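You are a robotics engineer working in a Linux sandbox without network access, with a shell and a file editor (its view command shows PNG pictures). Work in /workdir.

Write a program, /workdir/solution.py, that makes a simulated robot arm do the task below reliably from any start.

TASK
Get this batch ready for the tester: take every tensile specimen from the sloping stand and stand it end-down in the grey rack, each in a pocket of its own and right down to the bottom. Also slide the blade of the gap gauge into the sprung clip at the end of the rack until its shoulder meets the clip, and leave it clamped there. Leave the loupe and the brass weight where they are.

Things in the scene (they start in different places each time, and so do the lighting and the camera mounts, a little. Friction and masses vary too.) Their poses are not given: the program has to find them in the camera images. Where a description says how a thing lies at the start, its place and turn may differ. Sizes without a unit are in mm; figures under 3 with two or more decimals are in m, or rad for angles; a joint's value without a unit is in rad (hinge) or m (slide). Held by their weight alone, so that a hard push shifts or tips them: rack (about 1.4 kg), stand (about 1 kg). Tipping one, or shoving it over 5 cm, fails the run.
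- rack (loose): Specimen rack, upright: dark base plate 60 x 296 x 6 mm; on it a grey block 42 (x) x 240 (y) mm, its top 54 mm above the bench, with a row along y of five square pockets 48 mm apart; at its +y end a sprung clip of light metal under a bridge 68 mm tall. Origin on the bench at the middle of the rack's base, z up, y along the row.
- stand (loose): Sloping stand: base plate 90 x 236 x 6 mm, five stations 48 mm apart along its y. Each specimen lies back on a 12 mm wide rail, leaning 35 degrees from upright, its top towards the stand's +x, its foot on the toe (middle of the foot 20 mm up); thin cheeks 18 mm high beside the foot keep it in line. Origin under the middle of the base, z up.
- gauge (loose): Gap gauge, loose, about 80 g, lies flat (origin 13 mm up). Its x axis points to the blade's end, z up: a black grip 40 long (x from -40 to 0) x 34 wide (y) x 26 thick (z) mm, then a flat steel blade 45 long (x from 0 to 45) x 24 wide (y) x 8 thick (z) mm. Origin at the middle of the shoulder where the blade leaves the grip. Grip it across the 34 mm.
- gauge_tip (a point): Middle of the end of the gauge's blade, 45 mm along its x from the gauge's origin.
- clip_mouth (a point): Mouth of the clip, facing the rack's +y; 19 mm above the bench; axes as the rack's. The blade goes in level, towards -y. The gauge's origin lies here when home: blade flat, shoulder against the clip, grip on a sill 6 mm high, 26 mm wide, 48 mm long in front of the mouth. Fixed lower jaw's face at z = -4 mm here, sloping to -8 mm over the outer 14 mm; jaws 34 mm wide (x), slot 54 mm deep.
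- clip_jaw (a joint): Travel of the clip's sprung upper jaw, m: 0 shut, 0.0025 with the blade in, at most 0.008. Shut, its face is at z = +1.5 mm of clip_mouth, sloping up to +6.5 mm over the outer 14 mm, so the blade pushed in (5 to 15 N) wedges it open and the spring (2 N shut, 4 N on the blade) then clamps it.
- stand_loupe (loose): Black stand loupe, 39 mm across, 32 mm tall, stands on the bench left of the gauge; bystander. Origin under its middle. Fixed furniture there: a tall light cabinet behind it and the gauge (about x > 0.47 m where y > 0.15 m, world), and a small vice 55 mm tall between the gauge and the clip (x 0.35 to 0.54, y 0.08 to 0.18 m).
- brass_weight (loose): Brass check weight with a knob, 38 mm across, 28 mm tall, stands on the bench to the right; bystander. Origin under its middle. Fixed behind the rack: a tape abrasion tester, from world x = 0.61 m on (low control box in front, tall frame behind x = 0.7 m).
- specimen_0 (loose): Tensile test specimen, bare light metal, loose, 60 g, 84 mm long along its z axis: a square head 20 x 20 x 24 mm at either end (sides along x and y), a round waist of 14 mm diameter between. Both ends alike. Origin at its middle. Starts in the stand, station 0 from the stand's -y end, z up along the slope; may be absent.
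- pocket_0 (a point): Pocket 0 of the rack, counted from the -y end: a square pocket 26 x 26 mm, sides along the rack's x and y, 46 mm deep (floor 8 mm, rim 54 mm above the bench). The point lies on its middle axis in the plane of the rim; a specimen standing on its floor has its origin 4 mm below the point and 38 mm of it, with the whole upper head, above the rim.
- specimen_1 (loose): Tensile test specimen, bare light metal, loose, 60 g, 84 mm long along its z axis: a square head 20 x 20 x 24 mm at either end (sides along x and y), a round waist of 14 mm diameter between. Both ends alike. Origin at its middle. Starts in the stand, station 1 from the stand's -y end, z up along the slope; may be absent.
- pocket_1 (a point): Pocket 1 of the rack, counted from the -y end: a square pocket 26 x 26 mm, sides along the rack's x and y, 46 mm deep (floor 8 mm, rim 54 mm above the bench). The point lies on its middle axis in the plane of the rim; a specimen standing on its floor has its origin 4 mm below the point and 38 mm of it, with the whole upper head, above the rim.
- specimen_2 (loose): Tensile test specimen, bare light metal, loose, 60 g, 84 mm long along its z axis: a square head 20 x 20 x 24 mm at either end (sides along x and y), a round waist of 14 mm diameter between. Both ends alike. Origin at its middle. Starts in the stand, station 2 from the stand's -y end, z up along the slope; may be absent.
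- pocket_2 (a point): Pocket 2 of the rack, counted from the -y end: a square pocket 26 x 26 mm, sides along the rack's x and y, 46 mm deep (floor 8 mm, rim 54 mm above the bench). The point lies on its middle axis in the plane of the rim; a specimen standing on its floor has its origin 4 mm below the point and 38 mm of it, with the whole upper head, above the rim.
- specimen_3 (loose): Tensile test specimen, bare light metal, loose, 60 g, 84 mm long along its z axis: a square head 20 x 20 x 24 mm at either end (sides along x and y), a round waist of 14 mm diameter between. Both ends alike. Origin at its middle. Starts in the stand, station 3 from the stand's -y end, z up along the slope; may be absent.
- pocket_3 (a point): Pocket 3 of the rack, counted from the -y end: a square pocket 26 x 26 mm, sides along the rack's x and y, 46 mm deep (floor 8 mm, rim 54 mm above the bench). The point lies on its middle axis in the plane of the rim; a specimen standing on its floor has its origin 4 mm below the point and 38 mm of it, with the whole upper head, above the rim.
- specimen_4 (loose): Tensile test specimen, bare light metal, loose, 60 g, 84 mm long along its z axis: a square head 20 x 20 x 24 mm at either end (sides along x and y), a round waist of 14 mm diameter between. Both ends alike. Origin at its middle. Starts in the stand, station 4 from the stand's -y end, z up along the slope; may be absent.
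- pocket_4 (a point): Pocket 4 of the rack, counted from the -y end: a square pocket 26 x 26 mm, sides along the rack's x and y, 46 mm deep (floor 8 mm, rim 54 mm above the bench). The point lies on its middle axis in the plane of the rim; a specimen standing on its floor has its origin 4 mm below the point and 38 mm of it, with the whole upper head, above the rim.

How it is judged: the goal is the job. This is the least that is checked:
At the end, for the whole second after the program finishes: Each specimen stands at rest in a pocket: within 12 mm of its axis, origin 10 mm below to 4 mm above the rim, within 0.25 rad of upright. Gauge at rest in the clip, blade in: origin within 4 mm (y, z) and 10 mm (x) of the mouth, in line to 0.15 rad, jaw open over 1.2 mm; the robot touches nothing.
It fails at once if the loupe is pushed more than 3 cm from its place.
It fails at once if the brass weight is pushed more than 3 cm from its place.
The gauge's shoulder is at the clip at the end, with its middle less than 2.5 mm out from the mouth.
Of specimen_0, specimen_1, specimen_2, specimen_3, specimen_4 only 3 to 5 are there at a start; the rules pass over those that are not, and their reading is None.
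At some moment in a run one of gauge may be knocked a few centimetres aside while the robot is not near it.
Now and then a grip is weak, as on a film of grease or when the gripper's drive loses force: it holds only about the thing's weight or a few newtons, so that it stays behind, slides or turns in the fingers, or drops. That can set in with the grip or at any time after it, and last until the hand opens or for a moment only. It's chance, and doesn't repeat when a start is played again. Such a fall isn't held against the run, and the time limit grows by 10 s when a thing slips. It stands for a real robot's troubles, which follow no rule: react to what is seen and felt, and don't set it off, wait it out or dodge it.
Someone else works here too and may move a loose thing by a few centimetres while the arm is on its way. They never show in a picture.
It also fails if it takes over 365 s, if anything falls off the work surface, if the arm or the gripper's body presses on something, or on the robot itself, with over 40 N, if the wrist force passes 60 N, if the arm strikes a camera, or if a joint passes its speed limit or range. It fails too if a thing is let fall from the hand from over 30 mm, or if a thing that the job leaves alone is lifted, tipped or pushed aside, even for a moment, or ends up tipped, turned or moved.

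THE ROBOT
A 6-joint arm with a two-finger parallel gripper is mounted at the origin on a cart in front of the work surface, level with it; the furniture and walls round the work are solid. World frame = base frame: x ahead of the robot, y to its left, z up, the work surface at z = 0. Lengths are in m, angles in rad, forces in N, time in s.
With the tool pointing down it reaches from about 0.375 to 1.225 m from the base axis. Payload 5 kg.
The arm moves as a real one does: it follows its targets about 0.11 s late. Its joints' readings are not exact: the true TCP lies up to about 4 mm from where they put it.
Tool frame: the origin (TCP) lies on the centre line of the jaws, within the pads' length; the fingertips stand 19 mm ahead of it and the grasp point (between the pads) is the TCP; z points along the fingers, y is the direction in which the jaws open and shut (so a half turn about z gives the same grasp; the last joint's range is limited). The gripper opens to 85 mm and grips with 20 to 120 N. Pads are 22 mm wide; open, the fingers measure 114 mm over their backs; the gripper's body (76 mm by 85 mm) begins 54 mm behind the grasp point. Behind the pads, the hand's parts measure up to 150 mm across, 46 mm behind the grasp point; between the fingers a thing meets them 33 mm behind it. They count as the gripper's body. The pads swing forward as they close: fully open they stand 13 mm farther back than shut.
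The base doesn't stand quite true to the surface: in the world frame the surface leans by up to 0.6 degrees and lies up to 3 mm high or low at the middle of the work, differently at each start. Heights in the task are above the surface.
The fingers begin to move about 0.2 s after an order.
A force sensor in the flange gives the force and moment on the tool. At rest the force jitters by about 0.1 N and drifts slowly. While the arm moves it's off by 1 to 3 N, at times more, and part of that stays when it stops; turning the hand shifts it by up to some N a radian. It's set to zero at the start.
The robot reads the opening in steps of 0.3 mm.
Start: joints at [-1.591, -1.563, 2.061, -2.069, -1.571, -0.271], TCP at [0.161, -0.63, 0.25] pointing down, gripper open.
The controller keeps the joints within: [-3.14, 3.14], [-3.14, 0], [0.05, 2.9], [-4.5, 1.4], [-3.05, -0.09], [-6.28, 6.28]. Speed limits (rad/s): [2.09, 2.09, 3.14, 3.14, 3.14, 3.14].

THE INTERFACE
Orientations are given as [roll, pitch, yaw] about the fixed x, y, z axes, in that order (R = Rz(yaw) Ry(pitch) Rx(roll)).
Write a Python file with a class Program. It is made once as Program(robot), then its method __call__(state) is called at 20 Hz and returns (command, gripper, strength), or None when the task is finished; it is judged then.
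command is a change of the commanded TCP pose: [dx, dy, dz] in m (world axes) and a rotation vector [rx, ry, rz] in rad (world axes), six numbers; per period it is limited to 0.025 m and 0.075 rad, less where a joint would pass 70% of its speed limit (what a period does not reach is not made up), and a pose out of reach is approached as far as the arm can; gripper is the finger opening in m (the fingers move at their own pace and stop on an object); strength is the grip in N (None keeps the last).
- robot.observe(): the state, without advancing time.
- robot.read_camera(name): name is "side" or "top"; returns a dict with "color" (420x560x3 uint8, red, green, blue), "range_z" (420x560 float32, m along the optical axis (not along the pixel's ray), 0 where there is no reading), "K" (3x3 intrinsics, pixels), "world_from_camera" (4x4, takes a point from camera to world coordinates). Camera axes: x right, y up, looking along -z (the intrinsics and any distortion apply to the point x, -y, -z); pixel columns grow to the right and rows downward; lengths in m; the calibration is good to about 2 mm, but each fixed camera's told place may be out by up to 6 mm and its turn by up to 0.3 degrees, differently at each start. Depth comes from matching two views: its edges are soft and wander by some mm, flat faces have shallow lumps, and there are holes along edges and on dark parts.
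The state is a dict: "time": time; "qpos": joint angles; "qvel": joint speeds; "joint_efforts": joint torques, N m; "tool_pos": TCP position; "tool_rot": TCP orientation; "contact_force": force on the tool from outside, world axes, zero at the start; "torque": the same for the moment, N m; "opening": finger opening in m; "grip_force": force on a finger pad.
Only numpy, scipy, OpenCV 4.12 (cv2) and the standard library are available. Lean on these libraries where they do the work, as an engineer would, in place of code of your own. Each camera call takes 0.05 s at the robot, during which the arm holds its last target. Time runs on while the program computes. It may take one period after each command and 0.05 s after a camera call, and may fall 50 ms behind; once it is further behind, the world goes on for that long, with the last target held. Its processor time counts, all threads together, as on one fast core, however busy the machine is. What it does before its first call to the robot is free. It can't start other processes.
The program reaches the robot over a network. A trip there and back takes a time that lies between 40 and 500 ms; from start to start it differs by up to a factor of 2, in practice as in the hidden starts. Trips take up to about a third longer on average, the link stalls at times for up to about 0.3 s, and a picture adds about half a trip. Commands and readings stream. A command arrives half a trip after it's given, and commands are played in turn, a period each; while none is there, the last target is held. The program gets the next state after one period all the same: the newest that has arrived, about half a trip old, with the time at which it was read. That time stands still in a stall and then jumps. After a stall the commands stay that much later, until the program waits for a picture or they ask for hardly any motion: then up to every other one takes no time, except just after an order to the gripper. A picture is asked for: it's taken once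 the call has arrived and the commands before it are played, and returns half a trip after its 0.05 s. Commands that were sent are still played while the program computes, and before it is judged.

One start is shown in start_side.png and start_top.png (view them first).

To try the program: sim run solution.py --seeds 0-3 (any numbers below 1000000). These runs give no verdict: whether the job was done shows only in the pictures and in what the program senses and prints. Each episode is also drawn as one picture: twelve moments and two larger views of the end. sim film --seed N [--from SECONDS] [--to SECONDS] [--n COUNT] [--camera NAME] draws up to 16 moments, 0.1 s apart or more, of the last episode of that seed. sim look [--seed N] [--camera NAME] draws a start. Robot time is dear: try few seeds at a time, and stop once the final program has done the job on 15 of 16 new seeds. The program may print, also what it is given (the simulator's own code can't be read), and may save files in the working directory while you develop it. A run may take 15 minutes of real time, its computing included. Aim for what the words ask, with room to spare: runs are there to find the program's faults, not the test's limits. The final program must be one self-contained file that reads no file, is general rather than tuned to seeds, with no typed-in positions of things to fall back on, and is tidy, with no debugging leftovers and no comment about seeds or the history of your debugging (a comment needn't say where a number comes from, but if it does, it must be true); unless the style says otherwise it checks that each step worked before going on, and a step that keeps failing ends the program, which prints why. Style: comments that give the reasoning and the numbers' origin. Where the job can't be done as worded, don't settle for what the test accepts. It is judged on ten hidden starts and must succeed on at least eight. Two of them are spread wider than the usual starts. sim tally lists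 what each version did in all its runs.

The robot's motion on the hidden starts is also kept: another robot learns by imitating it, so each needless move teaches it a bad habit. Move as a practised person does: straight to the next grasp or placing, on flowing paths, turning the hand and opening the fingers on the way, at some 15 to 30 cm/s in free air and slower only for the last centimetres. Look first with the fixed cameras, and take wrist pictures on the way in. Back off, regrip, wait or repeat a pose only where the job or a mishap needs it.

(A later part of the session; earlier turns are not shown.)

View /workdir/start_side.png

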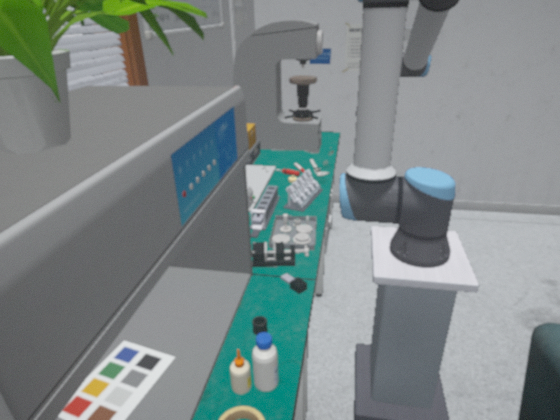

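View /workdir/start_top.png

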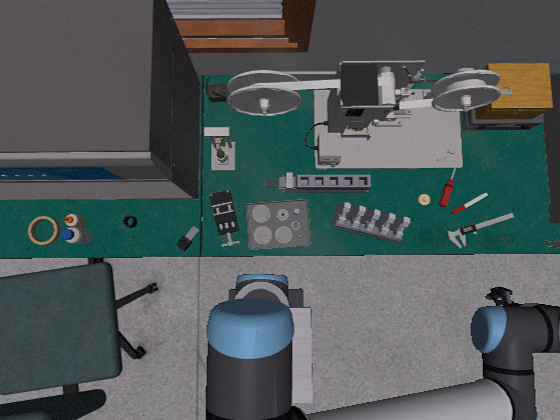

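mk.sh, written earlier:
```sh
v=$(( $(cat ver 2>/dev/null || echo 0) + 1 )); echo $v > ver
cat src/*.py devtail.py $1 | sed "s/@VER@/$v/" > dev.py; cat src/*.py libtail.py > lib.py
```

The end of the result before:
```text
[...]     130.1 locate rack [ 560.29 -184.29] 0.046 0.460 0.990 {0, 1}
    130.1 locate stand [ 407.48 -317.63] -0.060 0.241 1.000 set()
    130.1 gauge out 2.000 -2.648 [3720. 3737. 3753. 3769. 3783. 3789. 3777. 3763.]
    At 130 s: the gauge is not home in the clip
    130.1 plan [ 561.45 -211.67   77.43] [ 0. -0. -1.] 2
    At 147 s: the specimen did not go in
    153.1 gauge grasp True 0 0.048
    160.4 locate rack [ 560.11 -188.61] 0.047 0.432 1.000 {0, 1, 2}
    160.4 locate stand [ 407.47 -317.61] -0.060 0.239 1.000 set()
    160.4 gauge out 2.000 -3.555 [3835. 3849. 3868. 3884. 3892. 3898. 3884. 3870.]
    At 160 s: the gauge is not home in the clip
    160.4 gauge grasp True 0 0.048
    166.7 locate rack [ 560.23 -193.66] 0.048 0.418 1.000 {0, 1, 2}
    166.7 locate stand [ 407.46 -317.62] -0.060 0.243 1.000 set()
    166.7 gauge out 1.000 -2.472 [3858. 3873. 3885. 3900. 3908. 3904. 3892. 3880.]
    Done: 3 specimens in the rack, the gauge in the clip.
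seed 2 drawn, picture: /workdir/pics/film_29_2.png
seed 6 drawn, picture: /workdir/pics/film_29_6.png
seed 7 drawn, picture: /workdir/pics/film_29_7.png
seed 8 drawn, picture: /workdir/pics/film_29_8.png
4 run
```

```bash
cd /workdir; cat src/a_head.py src/b_models.py src/c_vision.py
```

```bash
cd /workdir; cat src/d_arm.py src/e_scene.py
```

```bash
cd /workdir; head -c 29000 src/f_task.py
```

```bash
cd /workdir; tail -c +29001 src/f_task.py; cat devtail.py mk.sh ed.py l.py pv.py; ls
```

```text
"""Racks the tensile specimens and clamps the gap gauge in the rack's clip.

A pocket leaves 3 mm of play, less than the error of either camera or of the arm, so nothing is
taken from their told poses alone. Box models of the things and of the hand are fitted to the
colour pictures, to a fraction of a pixel, and the arm's base is placed so that its hand is where
the cameras see it. All poses are 4x4 transforms in the bench frame: the top camera's world,
levelled so that the bench is z = 0.

Models are written in mm, everything else is in m, rad, N and s.
"""
from collections import Counter, deque
from functools import lru_cache
from itertools import product

import cv2
import numpy as np
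from scipy.ndimage import convolve1d
from scipy.optimize import minimize
from scipy.spatial.transform import Rotation, Slerp

cv2.setNumThreads(1)  # all threads' time counts, so more of them gain nothing

MM = 1e-3
X, Y, Z = np.eye(3)
inverse = np.linalg.inv
norm = np.linalg.norm


class GiveUp(Exception):
    """A step has kept failing; the message says which."""


class Mishap(Exception):
    """A step went wrong. The hand is open, and the scene needs a fresh look."""

    def __init__(self, reason, lookout=None):
        super().__init__(reason)
        self.lookout = lookout  # where the arm may wait meanwhile, if not in the usual place


# ---------------------------------------------------------------------------------- transforms

def pose(position=(0, 0, 0), turn=(0, 0, 0)):
    """Transform from a position and a rotation vector."""
    T = np.eye(4)
    T[:3, :3] = Rotation.from_rotvec(turn).as_matrix()
    T[:3, 3] = position
    return T


def apply(T, points):
    return np.asarray(points) @ T[:3, :3].T + T[:3, 3]


def moved(T, shift=(0, 0, 0), turn=(0, 0, 0)):
    """T shifted, and turned about its own origin, both in the outer frame's axes."""
    out = pose(turn=turn) @ T
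    out[:3, 3] = T[:3, 3] + shift
    return out


def at_height(T, z):
    return moved(T, (z - T[2, 3]) * Z)


def at_point(T, position):
    return moved(T, position - T[:3, 3])


def turn_between(A, B):
    return Rotation.from_matrix(B[:3, :3] @ A[:3, :3].T).as_rotvec()


def distance(A, B):
    return norm(A[:3, 3] - B[:3, 3])


def yaw_of(T):
    return np.arctan2(T[1, 0], T[0, 0])


FLIP = pose(turn=np.pi * Z)
DOWN = pose(turn=np.pi * X)  # tool frame that points down another frame's z, jaws along its y


# -------------------------------------------------------------------------------------- models

UNKNOWN = "unknown"  # material of parts that only blank out pixels


class Shape:
    """Flat four-cornered faces. Faces of one material that look the same way share a shade."""

    def __init__(self):
        self.corners, self.normals, self.shades = np.zeros((0, 4, 3)), np.zeros((0, 3)), []

    def face(self, material, corners, normal, matt=False):
        self.corners = np.concatenate([self.corners, [corners]])
        self.normals = np.vstack([self.normals, normal])
        self.shades.append(material if matt else (material, *np.round(normal, 1)))

    def prism(self, material, outline, z, frame=np.eye(4), floor=-1, lid=True, matt=False):
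        """An anticlockwise outline with an even number of corners, drawn out along z.
        With floor=1 it is a hole: walls and floor look inwards. A matt one has a single shade."""
        R = frame[:3, :3]
        low, high = (apply(frame, np.c_[outline, np.full(len(outline), h)] * MM) for h in z)
        for i in range(len(outline)):
            dx, dy = np.subtract(outline[i], outline[i - 1])
            normal = floor * R @ [-dy, dx, 0] / np.hypot(dx, dy)
            self.face(material, [low[i - 1], low[i], high[i], high[i - 1]], normal, matt)
        for i in range(1, len(outline) - 2, 2):
            self.face(material, low[[0, i, i + 1, i + 2]], floor * R[:, 2], matt)
            if lid:
                self.face(material, high[[0, i, i + 1, i + 2]], R[:, 2], matt)
        return self

    def box(self, material, x, y, z, **options):
        (x0, x1), (y0, y1) = sorted(x), sorted(y)
        return self.prism(material, [(x0, y0), (x1, y0), (x1, y1), (x0, y1)], z, **options)

    def rod(self, material, radius, z, sides=8, **options):
        angle = (np.arange(sides) + .5) * 2 * np.pi / sides
        radius *= np.pi / sides / np.sin(np.pi / sides)  # gives the circle's mean width
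        return self.prism(material, radius * np.c_[np.cos(angle), np.sin(angle)], z, **options)

    def link(self, material, start, end, half_thickness, half_width):
        """A finger link: a matt bar between two (y, z) points, a little past each of them."""
        start, end = np.array(start), np.array(end)
        along = (end - start) / norm(end - start) * half_thickness
        side = np.array([-along[1], along[0]])
        start, end = start - .7 * along, end + .7 * along
        frame = np.eye(4)[[2, 0, 1, 3]]
        return self.prism(material, [start - side, end - side, end + side, start + side],
                          (-half_width, half_width), frame=frame, matt=True)

    def add(self, other, frame=np.eye(4)):
        self.corners = np.concatenate([self.corners, apply(frame, other.corners)])
        self.normals = np.vstack([self.normals, other.normals @ frame[:3, :3].T])
        self.shades = self.shades + other.shades
        return self


# Sizes are the task's. Those it does not give, marked "fitted", come from fitting these models
# to camera pictures.
PITCH = .048
LEAN = np.radians(35)
HALF_LENGTH = .042  # of a specimen
RIM, FLOOR = .054, .008
BLADE = .045
# Poses of a specimen in each station (foot at x = -22: fitted) and on each pocket's floor (middle
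# of the row at y = -25: fitted), and of the gauge in the clip (mouth at y = 154: fitted).
STATIONS = [pose((-.022, (i - 2) * PITCH, .020), LEAN * Y) @ pose(HALF_LENGTH * Z) for i in range(5)]
POCKETS = [pose((0, -.025 + (i - 2) * PITCH, FLOOR + HALF_LENGTH)) for i in range(5)]
HOME = pose((0, .154, .019), -np.pi / 2 * Z)
FLAT = pose(.013 * Z)  # the gauge lying on the bench

HEAD = Shape().box("head", (-10, 10), (-10, 10), (18, 42))
SPECIMEN = Shape().add(HEAD).box("head", (-10, 10), (-10, 10), (-42, -18)).rod("waist", 7, (-18, 18))
GAUGE = Shape().box("grip", (-40, 0), (-17, 17), (-13, 13)).box("blade", (0, 45), (-12, 12), (-4, 4))
# The middles of the gauge's upper faces, clear of their soft edges.
GRIP_TOP = Shape().box("grip", (-34, -6), (-11, 11), (12, 13))
BLADE_TOP = Shape().box("blade", (10, 40), (-8, 8), (3, 4))
TIPS = np.array([(-.011, 0, .019), (.011, 0, .019)])  # corners of the pads, in the tool frame
FOOT = -HALF_LENGTH * Z
SPECIMEN_CORE = np.outer(np.arange(-.040, .041, .004), Z)
GAUGE_CORE = np.array([(x, y, 0) for x in np.arange(-.036, .043, .004) for y in (-.006, .006)])


def empty_rack():
    rack = Shape().box("base", (-30, 30), (-148, 148), (0, 6)).box("base", (-13, 13), (148, 203), (0, 6))
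    rack.box("block", (-21, 21), (-145, 95), (6, 54), lid=False)
    rows = [pocket[1, 3] / MM for pocket in POCKETS]
    edges = [-145, *(y + side for y in rows for side in (-13, 13)), 95]
    lands = [((-13, 13), y) for y in zip(edges[::2], edges[1::2])]
    for (x0, x1), (y0, y1) in lands + [((-21, -13), (-145, 95)), ((13, 21), (-145, 95))]:
        rack.face("block", np.array([(x0, y0, 54), (x1, y0, 54), (x1, y1, 54), (x0, y1, 54)]) * MM, Z)
    for y in rows:
        rack.box("pocket", (-13, 13), (y - 13, y + 13), (8, 54), floor=1, lid=False)
    # The clip's outside: fitted.
    rack.box("lower jaw", (-19, 19), (101, 154), (6, 13)).box("upper jaw", (-17, 17), (101, 148), (22, 38))
    rack.box("bridge", (-25.5, 25.5), (111, 131), (62, 68))
    for side in (-1, 1):
        rack.box("bridge", (19.5 * side, 25.5 * side), (111, 131), (6, 62))
    return rack


def empty_stand():
    """Toe, cheeks, posts and the rails' length: fitted."""
    stand = Shape().box("base", (-45, 45), (-118, 118), (0, 6))
    stand.box("toe", (-14, 14), (-111, 111), (-48, -42), frame=STATIONS[2])
    for station in STATIONS:
        y = station[1, 3] / MM
        stand.box("rail", (10, 16), (-6, 6), (-42, 36.5), frame=station)
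        stand.box("post", (22.5, 28.5), (y - 3, y + 3), (6, 55))
        for side in (-1, 1):
            stand.box("cheek", (-10, 10), (12 * side, 14 * side), (-42, -24), frame=station)
    return stand


def finger_swing(opening):
    """Angle of the fingers' parallel links, and how far the tips stand ahead of the TCP (mm).
    Links of 57.5 mm give the task's 19 mm when shut and 13 mm less when fully open."""
    angle = np.arcsin((opening / 2 / MM - 5.7) / 57.5)
    return angle, 19 + 57.5 * (np.cos(angle) - 1)


@lru_cache
def hand_shape(opening):
    """The hand and the wrist's bright ring, in the tool frame. All but the pads' width: fitted."""
    y = opening / 2 / MM
    angle, tip = finger_swing(opening)
    knuckle = (y + 22.7, tip - 47.4)
    elbow = (30.6 + 31.7 * np.sin(angle + .99), -82.9 + 31.7 * np.cos(angle + .99))
    finger = Shape().box("black", (-11, 11), (y, y + 1.6), (tip - 35, tip - 1.4), matt=True)
    finger.box("pad", (-11, 11), (y + 1.6, y + 6), (tip - 35, tip - 1.4), matt=True)
    finger.link("black", (y + 3.9, tip - 5.7), knuckle, 4.3, 5.5)
    finger.link("black", (13.2, -73), (y + 9.9, tip - 36.6), 8.2, 7.9)
    finger.link("coupler", elbow, knuckle, 6.9, 9.3).link("driver", (30.6, -82.9), elbow, 8.6, 4.1)
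    hand = Shape().add(finger).add(finger, pose(turn=np.pi * Z))
    hand.box("black", (-8.5, 8.5), (-38.2, 38.2), (-109.1, -50.9), matt=True)
    hand.rod("black", 35.5, (-151.1, -109.1), sides=16, matt=True)
    hand.rod("ring", 29.6, (-160.6, -151.1), sides=16).rod("ring", 45, (-202.2, -160.6), sides=16)
    return hand.rod("wrist", 43.6, (-240, -202.2), sides=16, matt=True).rod(UNKNOWN, 45, (-250, -240), matt=True)


@lru_cache
def hand_outline(opening):
    """Points over the outside of the hand and wrist, for clearance checks. The finger model is
    slimmer than the fingers, so the task's figures are added: pads to the tips, body 76 x 85."""
    y, tip = opening / 2 / MM, finger_swing(opening)[1]
    shape = Shape().add(hand_shape(opening)).box("body", (-38, 38), (-43, 43), (-110, -54))
    shape.rod("wrist", 60, (-330, -200))
    for side in (-1, 1):
        shape.box("pad", (-11, 11), (side * y, side * (y + 7.5)), (tip - 37, tip))
    a, b = shape.corners, np.roll(shape.corners, 1, axis=1)
    return np.unique(np.concatenate([a + share * (b - a) for share in (0, .33, .67)]).reshape(-1, 3).round(3), axis=0)


# -------------------------------------------------------------------------------------- vision

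# Where loose things are looked for: from the bench's front edge to the furniture behind them.
AREA = np.array([[.28, -.66], [.68, .54]])
CABINET = np.array([.505, .195])  # its near corner, as the cameras show it
MIDDLE = np.array([.47, -.2, 0])  # small turns of the frames are taken about this point of the work
CELL = .004  # of the bird's-eye map; a little over a pixel
ON_BENCH = np.eye(6)[[0, 1, 5]]  # freedoms are rows of (shift, turn)


def spread(image, known, sigma):
    """The image where it is known, carried on smoothly from there elsewhere."""
    weight = known.astype(np.float32)
    if image.ndim == 3:
        weight = cv2.merge([weight] * 3)
    part = (image * weight).astype(np.float32)
    mean = part.sum((0, 1)) / (weight.sum((0, 1)) + 1e-9)
    filled = (cv2.GaussianBlur(part, (0, 0), sigma) + 1e-6 * mean) / (cv2.GaussianBlur(weight, (0, 0), sigma) + 1e-6)
    return np.where(weight > 0, image, filled).astype(np.float32)


def grown(mask, pixels):
    disc = cv2.getStructuringElement(cv2.MORPH_ELLIPSE, (2 * pixels + 1,) * 2)
    return cv2.dilate(mask.astype(np.uint8), disc) > 0


def not_green(color):
    """0 on the bench's mat, whose red is under half of its green; 1 on anything grey."""
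    return np.clip(2 - 5 * (color[..., 1] - color[..., 0]) / (color[..., 1] + 10), 0, 1)


class Picture:
    """One camera picture, and the camera's pose (x right, y down, z ahead) in the bench frame."""
    BLUR = {"top": .4, "side": 1.}  # of the lenses, in pixels: fitted

    def __init__(self, name, data, correction=np.eye(4)):
        self.name = name
        self.color = data["color"].astype(np.float32)
        self.depth = data["range_z"]
        self.K = np.asarray(data["K"])
        self.T = correction @ data["world_from_camera"] @ np.diag([1., -1, -1, 1])

    def project(self, points):
        """Pixels and depths of points."""
        local = (points - self.T[:3, 3]) @ self.T[:3, :3]
        return local[..., :2] / local[..., 2:] * self.K.diagonal()[:2] + self.K[:2, 2], local[..., 2]

    def points(self, mask, depth=None, corner=(0, 0)):
        """The points seen at a mask's pixels; the mask may be of a window with its own depths."""
        v, u = np.nonzero(mask)
        rays = np.c_[(np.c_[u, v] + corner - self.K[:2, 2]) / self.K.diagonal()[:2], np.ones(len(u))]
        return apply(self.T, rays * (self.depth if depth is None else depth)[v, u, None])

    def across(self, T):
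        """The freedoms that this camera judges well: the two shifts square to its line of sight."""
        return np.c_[np.linalg.svd([T[:3, 3] - self.T[:3, 3]])[2][1:], np.zeros((2, 3))]

    def levelling(self):
        """The transform that lays the bench, as this picture shows it, on z = 0."""
        points = self.points(~grown((not_green(self.color) > 0) | (self.depth == 0), 2))
        points = points[in_area(points) & (abs(points[:, 2]) < .03)] - MIDDLE
        (sx, sy, height), *_ = np.linalg.lstsq(np.c_[points[:, :2], np.ones(len(points))], points[:, 2], rcond=None)
        return pose(MIDDLE, (-sy, sx, 0)) @ pose(-MIDDLE - height * Z)

    def bench_map(self):
        """Bird's-eye layers of the work area: height, 'not green', and where they are known."""
        size = np.ceil((AREA[1] - AREA[0]) / CELL).astype(int) + 1
        points, color = self.points(self.depth > 0), self.color[self.depth > 0]
        keep = in_area(points) & (points[:, 2] < .11)  # what is higher is the arm, or furniture
        points, color = points[keep], color[keep]
        index = np.ravel_multi_index(np.round((points[:, :2] - AREA[0]) / CELL).astype(int).T, size)
        count, height, grey = (np.bincount(index, values, size.prod()).reshape(size)
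                               for values in (None, np.maximum(points[:, 2], 0), not_green(color)))
        layers = [spread(layer / np.maximum(count, 1), count > 0, 1) for layer in (height, grey)]
        return *layers, grown(count > 0, 1).astype(np.float32)


def in_area(points):
    cabinet = (points[:, :2] > CABINET).all(1)
    return ((points[:, :2] > AREA[0]) & (points[:, :2] < AREA[1])).all(1) & ~cabinet


class Drawing:
    """A shape as a camera would see it: how much of each pixel each shade covers, and its depth."""
    FINE = 4  # samples per pixel, each way

    def __init__(self, picture, shape, T, margin=7):
        n = self.FINE
        corners, normals = apply(T, shape.corners), shape.normals @ T[:3, :3].T
        pixels, depths = picture.project(corners)
        size = np.array(picture.depth.shape[::-1])
        low = np.clip(np.floor(pixels.min((0, 1))).astype(int) - margin, 0, size - 2)
        high = np.clip(np.ceil(pixels.max((0, 1))).astype(int) + margin + 1, low + 2, size)
        w, h = high - low
        self.corner, self.window = low, np.s_[low[1]:high[1], low[0]:high[0]]

        # Over a flat face the nearness, 1 / depth, is linear in the pixel: a cheap depth test.
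        offset = np.einsum("ij,ij->i", normals, corners[:, 0] - picture.T[:3, 3])
        facing = np.flatnonzero(offset < -.01 * depths[:, 0])
        to_pixel = np.array([[1 / n, 0, low[0] + .5 / n - .5], [0, 1 / n, low[1] + .5 / n - .5], [0, 0, 1]])
        planes = normals[facing] @ picture.T[:3, :3] @ inverse(picture.K) @ to_pixel / offset[facing, None]
        quads = (pixels[facing] - low + .5) * n - .5
        bounds = np.c_[np.floor(quads.min(1)), np.ceil(quads.max(1)) + 1].clip(0, [w * n, h * n] * 2).astype(int)
        quads = np.round((quads - bounds[:, None, :2]) * 16).astype(np.int32)
        limits = (1 / np.c_[depths.max(1), depths.min(1)]).tolist()
        nearness, label = np.zeros((h * n, w * n), np.float32), np.zeros((h * n, w * n), np.int32)
        ramp = np.arange(max(w, h) * n, dtype=np.float32)
        labels = {}
        for i, (a, b, c), quad, (u0, v0, u1, v1) in zip(facing, planes.tolist(), quads, bounds.tolist()):
            if u1 > u0 and v1 > v0:
                inside = cv2.fillConvexPoly(np.zeros((v1 - v0, u1 - u0), np.uint8), quad, 1, shift=4)
                near = (a * ramp[u0:u1] + c + b * ramp[v0:v1, None]).clip(*limits[i])
                front = (near > nearness[v0:v1, u0:u1]) & inside.view(bool)
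                np.copyto(nearness[v0:v1, u0:u1], near, where=front)
                np.copyto(label[v0:v1, u0:u1], labels.setdefault(shape.shades[i], len(labels) + 1), where=front)

        count = len(labels) + 2  # with the background, and a spare so that no array is empty
        pixel = (np.arange(h * n) // n * w)[:, None] + np.arange(w * n) // n
        cover = np.bincount((pixel * count + label).ravel(), minlength=h * w * count)
        cover = cover.reshape(h, w, count).astype(np.float32) / n ** 2
        self.solid = 1 - cover[..., 0]
        self.unknown = cover[..., labels.get(UNKNOWN, -1)] > .3
        self.cover = cover[..., 1:]
        nearness = cv2.resize(nearness, (w, h), interpolation=cv2.INTER_AREA)
        self.depth = spread(self.solid / np.maximum(nearness, 1e-6), self.solid > 0, 2)


def depth_gap(picture, shape, T):
    """How far behind a shape's surface the picture's depth lies: about 0 if it is there, well
    above if it is not, negative if something hides it, NaN if there is no reading."""
    drawing = Drawing(picture, shape, T, margin=1)
    depth = picture.depth[drawing.window]
    gaps = (depth - drawing.depth)[(drawing.solid > .95) & (depth > 0)]
    return np.median(gaps) if len(gaps) > 3 else np.nan


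class Match:
    """A drawing painted in the shades that explain the picture best, and what is left over.
    Solving for the shades makes the fit independent of the lighting. What lies behind the shape's
    rim is guessed from the pixels around it."""
    OUTLIER = 15  # grey levels; five times the cameras' noise

    def __init__(self, picture, shape, T, blur=0):
        self.picture, self.T = picture, T
        self.drawing = drawing = Drawing(picture, shape, T)
        seen, depth = picture.color[drawing.window], picture.depth[drawing.window]
        lens = picture.BLUR[picture.name]
        rim = round(1.5 + 1.5 * lens)
        near = grown(drawing.solid > 0, rim)
        in_front = (depth > 0) & (depth < cv2.erode(drawing.depth, np.ones((7, 7))) - .04)
        hidden = grown(in_front, rim) | grown(drawing.unknown, 2)
        self.used = near & ~hidden
        self.visible = drawing.solid[~hidden].sum() / (drawing.solid.sum() + 1e-9)
        self.behind = spread(seen, ~near & ~hidden, 1.5)
        if blur:
            seen, self.behind = (cv2.GaussianBlur(image, (0, 0), blur) for image in (seen, self.behind))
        cover = np.atleast_3d(cv2.GaussianBlur(drawing.cover, (0, 0), np.hypot(lens, blur)))
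        self.alpha, self.cover = cover.sum(-1), cover[self.used]
        target = (seen - (1 - self.alpha[..., None]) * self.behind)[self.used]
        self.weight = np.ones(len(target), np.float32)
        for _ in range(2):
            shades = self.best_shades(target)
            self.error = target - self.cover @ shades
            self.weight = 1 / (1 + (self.error ** 2).mean(1) / self.OUTLIER ** 2)
        self.paint = cover @ shades
        self.misfit = -np.log(self.weight).mean() if len(target) else np.inf
        without = 1 + ((seen - self.behind)[self.used] ** 2).mean(1) / self.OUTLIER ** 2
        self.gain = np.log(without * self.weight).sum()  # over the same pixels with no shape in them

    def best_shades(self, target):
        weighted = self.cover.T * self.weight
        return np.linalg.solve(weighted @ self.cover + .01 * np.eye(len(weighted)), weighted @ target)

    def equations(self, freedoms):
        """Normal equations for moving the shape along the freedoms."""
        points = self.picture.points(self.used, self.drawing.depth, self.drawing.corner)
        pixels, _ = self.picture.project(points)
        du, dv = ((np.gradient(self.paint, axis=k) - np.gradient(self.alpha, axis=k)[..., None] * self.behind)[self.used]
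                  for k in (1, 0))
        J = []
        for freedom in freedoms:
            velocity = freedom[:3] + np.cross(freedom[3:], points - self.T[:3, 3])
            flow = (self.picture.project(points + 1e-4 * velocity)[0] - pixels) / 1e-4
            change = -du * flow[:, :1] - dv * flow[:, 1:]
            J.append(change - self.cover @ self.best_shades(change))  # less what other shades would explain
        J = np.reshape(J, (len(freedoms), -1))
        weighted = J * np.repeat(self.weight, 3)
        return weighted @ J.T, weighted @ self.error.ravel()


def refine(picture, shape, T, freedoms, blurs=(2, 1, 0)):
    """Gauss-Newton fit of a pose to the colour picture, coarse to fine. Returns the last Match."""
    for blur in blurs:
        for _ in range(4):
            match = Match(picture, shape, T, blur)
            H, g = match.equations(freedoms)
            step = np.linalg.solve(H + 1e-4 * np.diag(H.diagonal()) + np.eye(len(H)), g) @ freedoms
            size = norm(step[:3]) + .1 * norm(step[3:])
            step *= min(1, .01 / (size + 1e-9))  # the slopes say nothing beyond some pixels
            T = moved(T, step[:3], step[3:])
            if size < (.25 + .4 * blur) * MM:
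                break
    match.T = T
    return match


class Finder:
    """Coarse search for a thing on the bench: its outline and heights against the bird's-eye map."""

    def __init__(self, shape, yaws):
        half, height = 70, 100  # a camera this far up sees straight down, one cell to a pixel
        K = [[height / CELL, 0, half], [0, height / CELL, half], [0, 0, 1]]
        blank = np.zeros((2 * half + 1,) * 2)
        above = Picture("top", dict(color=blank, range_z=blank, K=K, world_from_camera=pose(height * Z, np.pi / 2 * Z)))
        self.templates = []
        for yaw in yaws:
            drawing = Drawing(above, shape, pose(turn=yaw * Z), margin=2)
            # The depth camera's edges are soft, so the template's are too.
            heights = cv2.GaussianBlur((height - drawing.depth) * drawing.solid, (0, 0), .8)
            mask = grown(drawing.solid > 0, 2).astype(np.float32)
            self.templates.append((yaw, half - drawing.corner[::-1], heights, drawing.solid, mask))

    def find(self, layers, around=None):
        """The best pose at each yaw, best first, over the whole map or within 12 cm of a pose."""
        height, grey, known = layers
        colour_weight = .02  # a cell of the wrong colour counts like 2 cm of height
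        grey = colour_weight * grey
        stack = cv2.merge([known * (height ** 2 + grey ** 2), known * height, known * grey, known])
        found = []
        for yaw, origin, heights, solid, mask in self.templates:
            low, high = np.zeros(2, int), known.shape
            if around is not None:
                corner = np.round((around[:2, 3] - AREA[0]) / CELL).astype(int) - origin
                low = np.clip(corner - 30, 0, np.subtract(known.shape, mask.shape))
                high = low + mask.shape + 60
            part = stack[low[0]:high[0], low[1]:high[1]]
            # The mean squared difference over known cells, multiplied out into correlations.
            solid = colour_weight * solid
            terms = cv2.merge([mask, -2 * heights, -2 * solid, heights ** 2 + solid ** 2])
            seen = cv2.matchTemplate(np.ascontiguousarray(part[..., 3]), mask, cv2.TM_CCORR)
            error = cv2.matchTemplate(part, terms, cv2.TM_CCORR) / np.maximum(seen, 1)
            error[seen < .6 * mask.sum()] = np.inf
            cell = np.unravel_index(error.argmin(), error.shape)
            if np.isfinite(error[cell]):
                found.append((error[cell], yaw, AREA[0] + (cell + low + origin) * CELL))
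        return [pose((*place, 0), yaw * Z) for _, yaw, place in sorted(found, key=lambda entry: entry[0])]


class Alignment:
    """A frame's pose in the bench frame: a Kalman filter on its small shift and turn."""

    def __init__(self, T, shift_sd, turn_sd):
        self.T, self.covariance = T, np.diag(np.r_[shift_sd, turn_sd] ** 2)

    def update(self, point, freedoms, shift):
        """Take in that a point of this frame should move by shift, as far as the freedoms tell.
        Returns the correction made. Fits repeat to about 0.7 mm; as much is allowed for errors
        that vary over the bench, so that the newest look, which is the nearest, counts most. That
        goes for x and z: the side camera looks along y and must not be let to wear it away."""
        variance = (.7 * MM) ** 2
        self.covariance[:3, :3] += variance * np.diag([1, 0, 1])
        directions = freedoms[:, :3]
        H = np.c_[directions, np.cross(point - MIDDLE, directions)]
        gain = self.covariance @ H.T @ inverse(H @ self.covariance @ H.T + variance * np.eye(len(H)))
        twist = gain @ directions @ shift
        self.covariance -= gain @ H @ self.covariance
        correction = pose(MIDDLE + twist[:3], twist[3:]) @ pose(-MIDDLE)
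        self.T = correction @ self.T
        return correction
```

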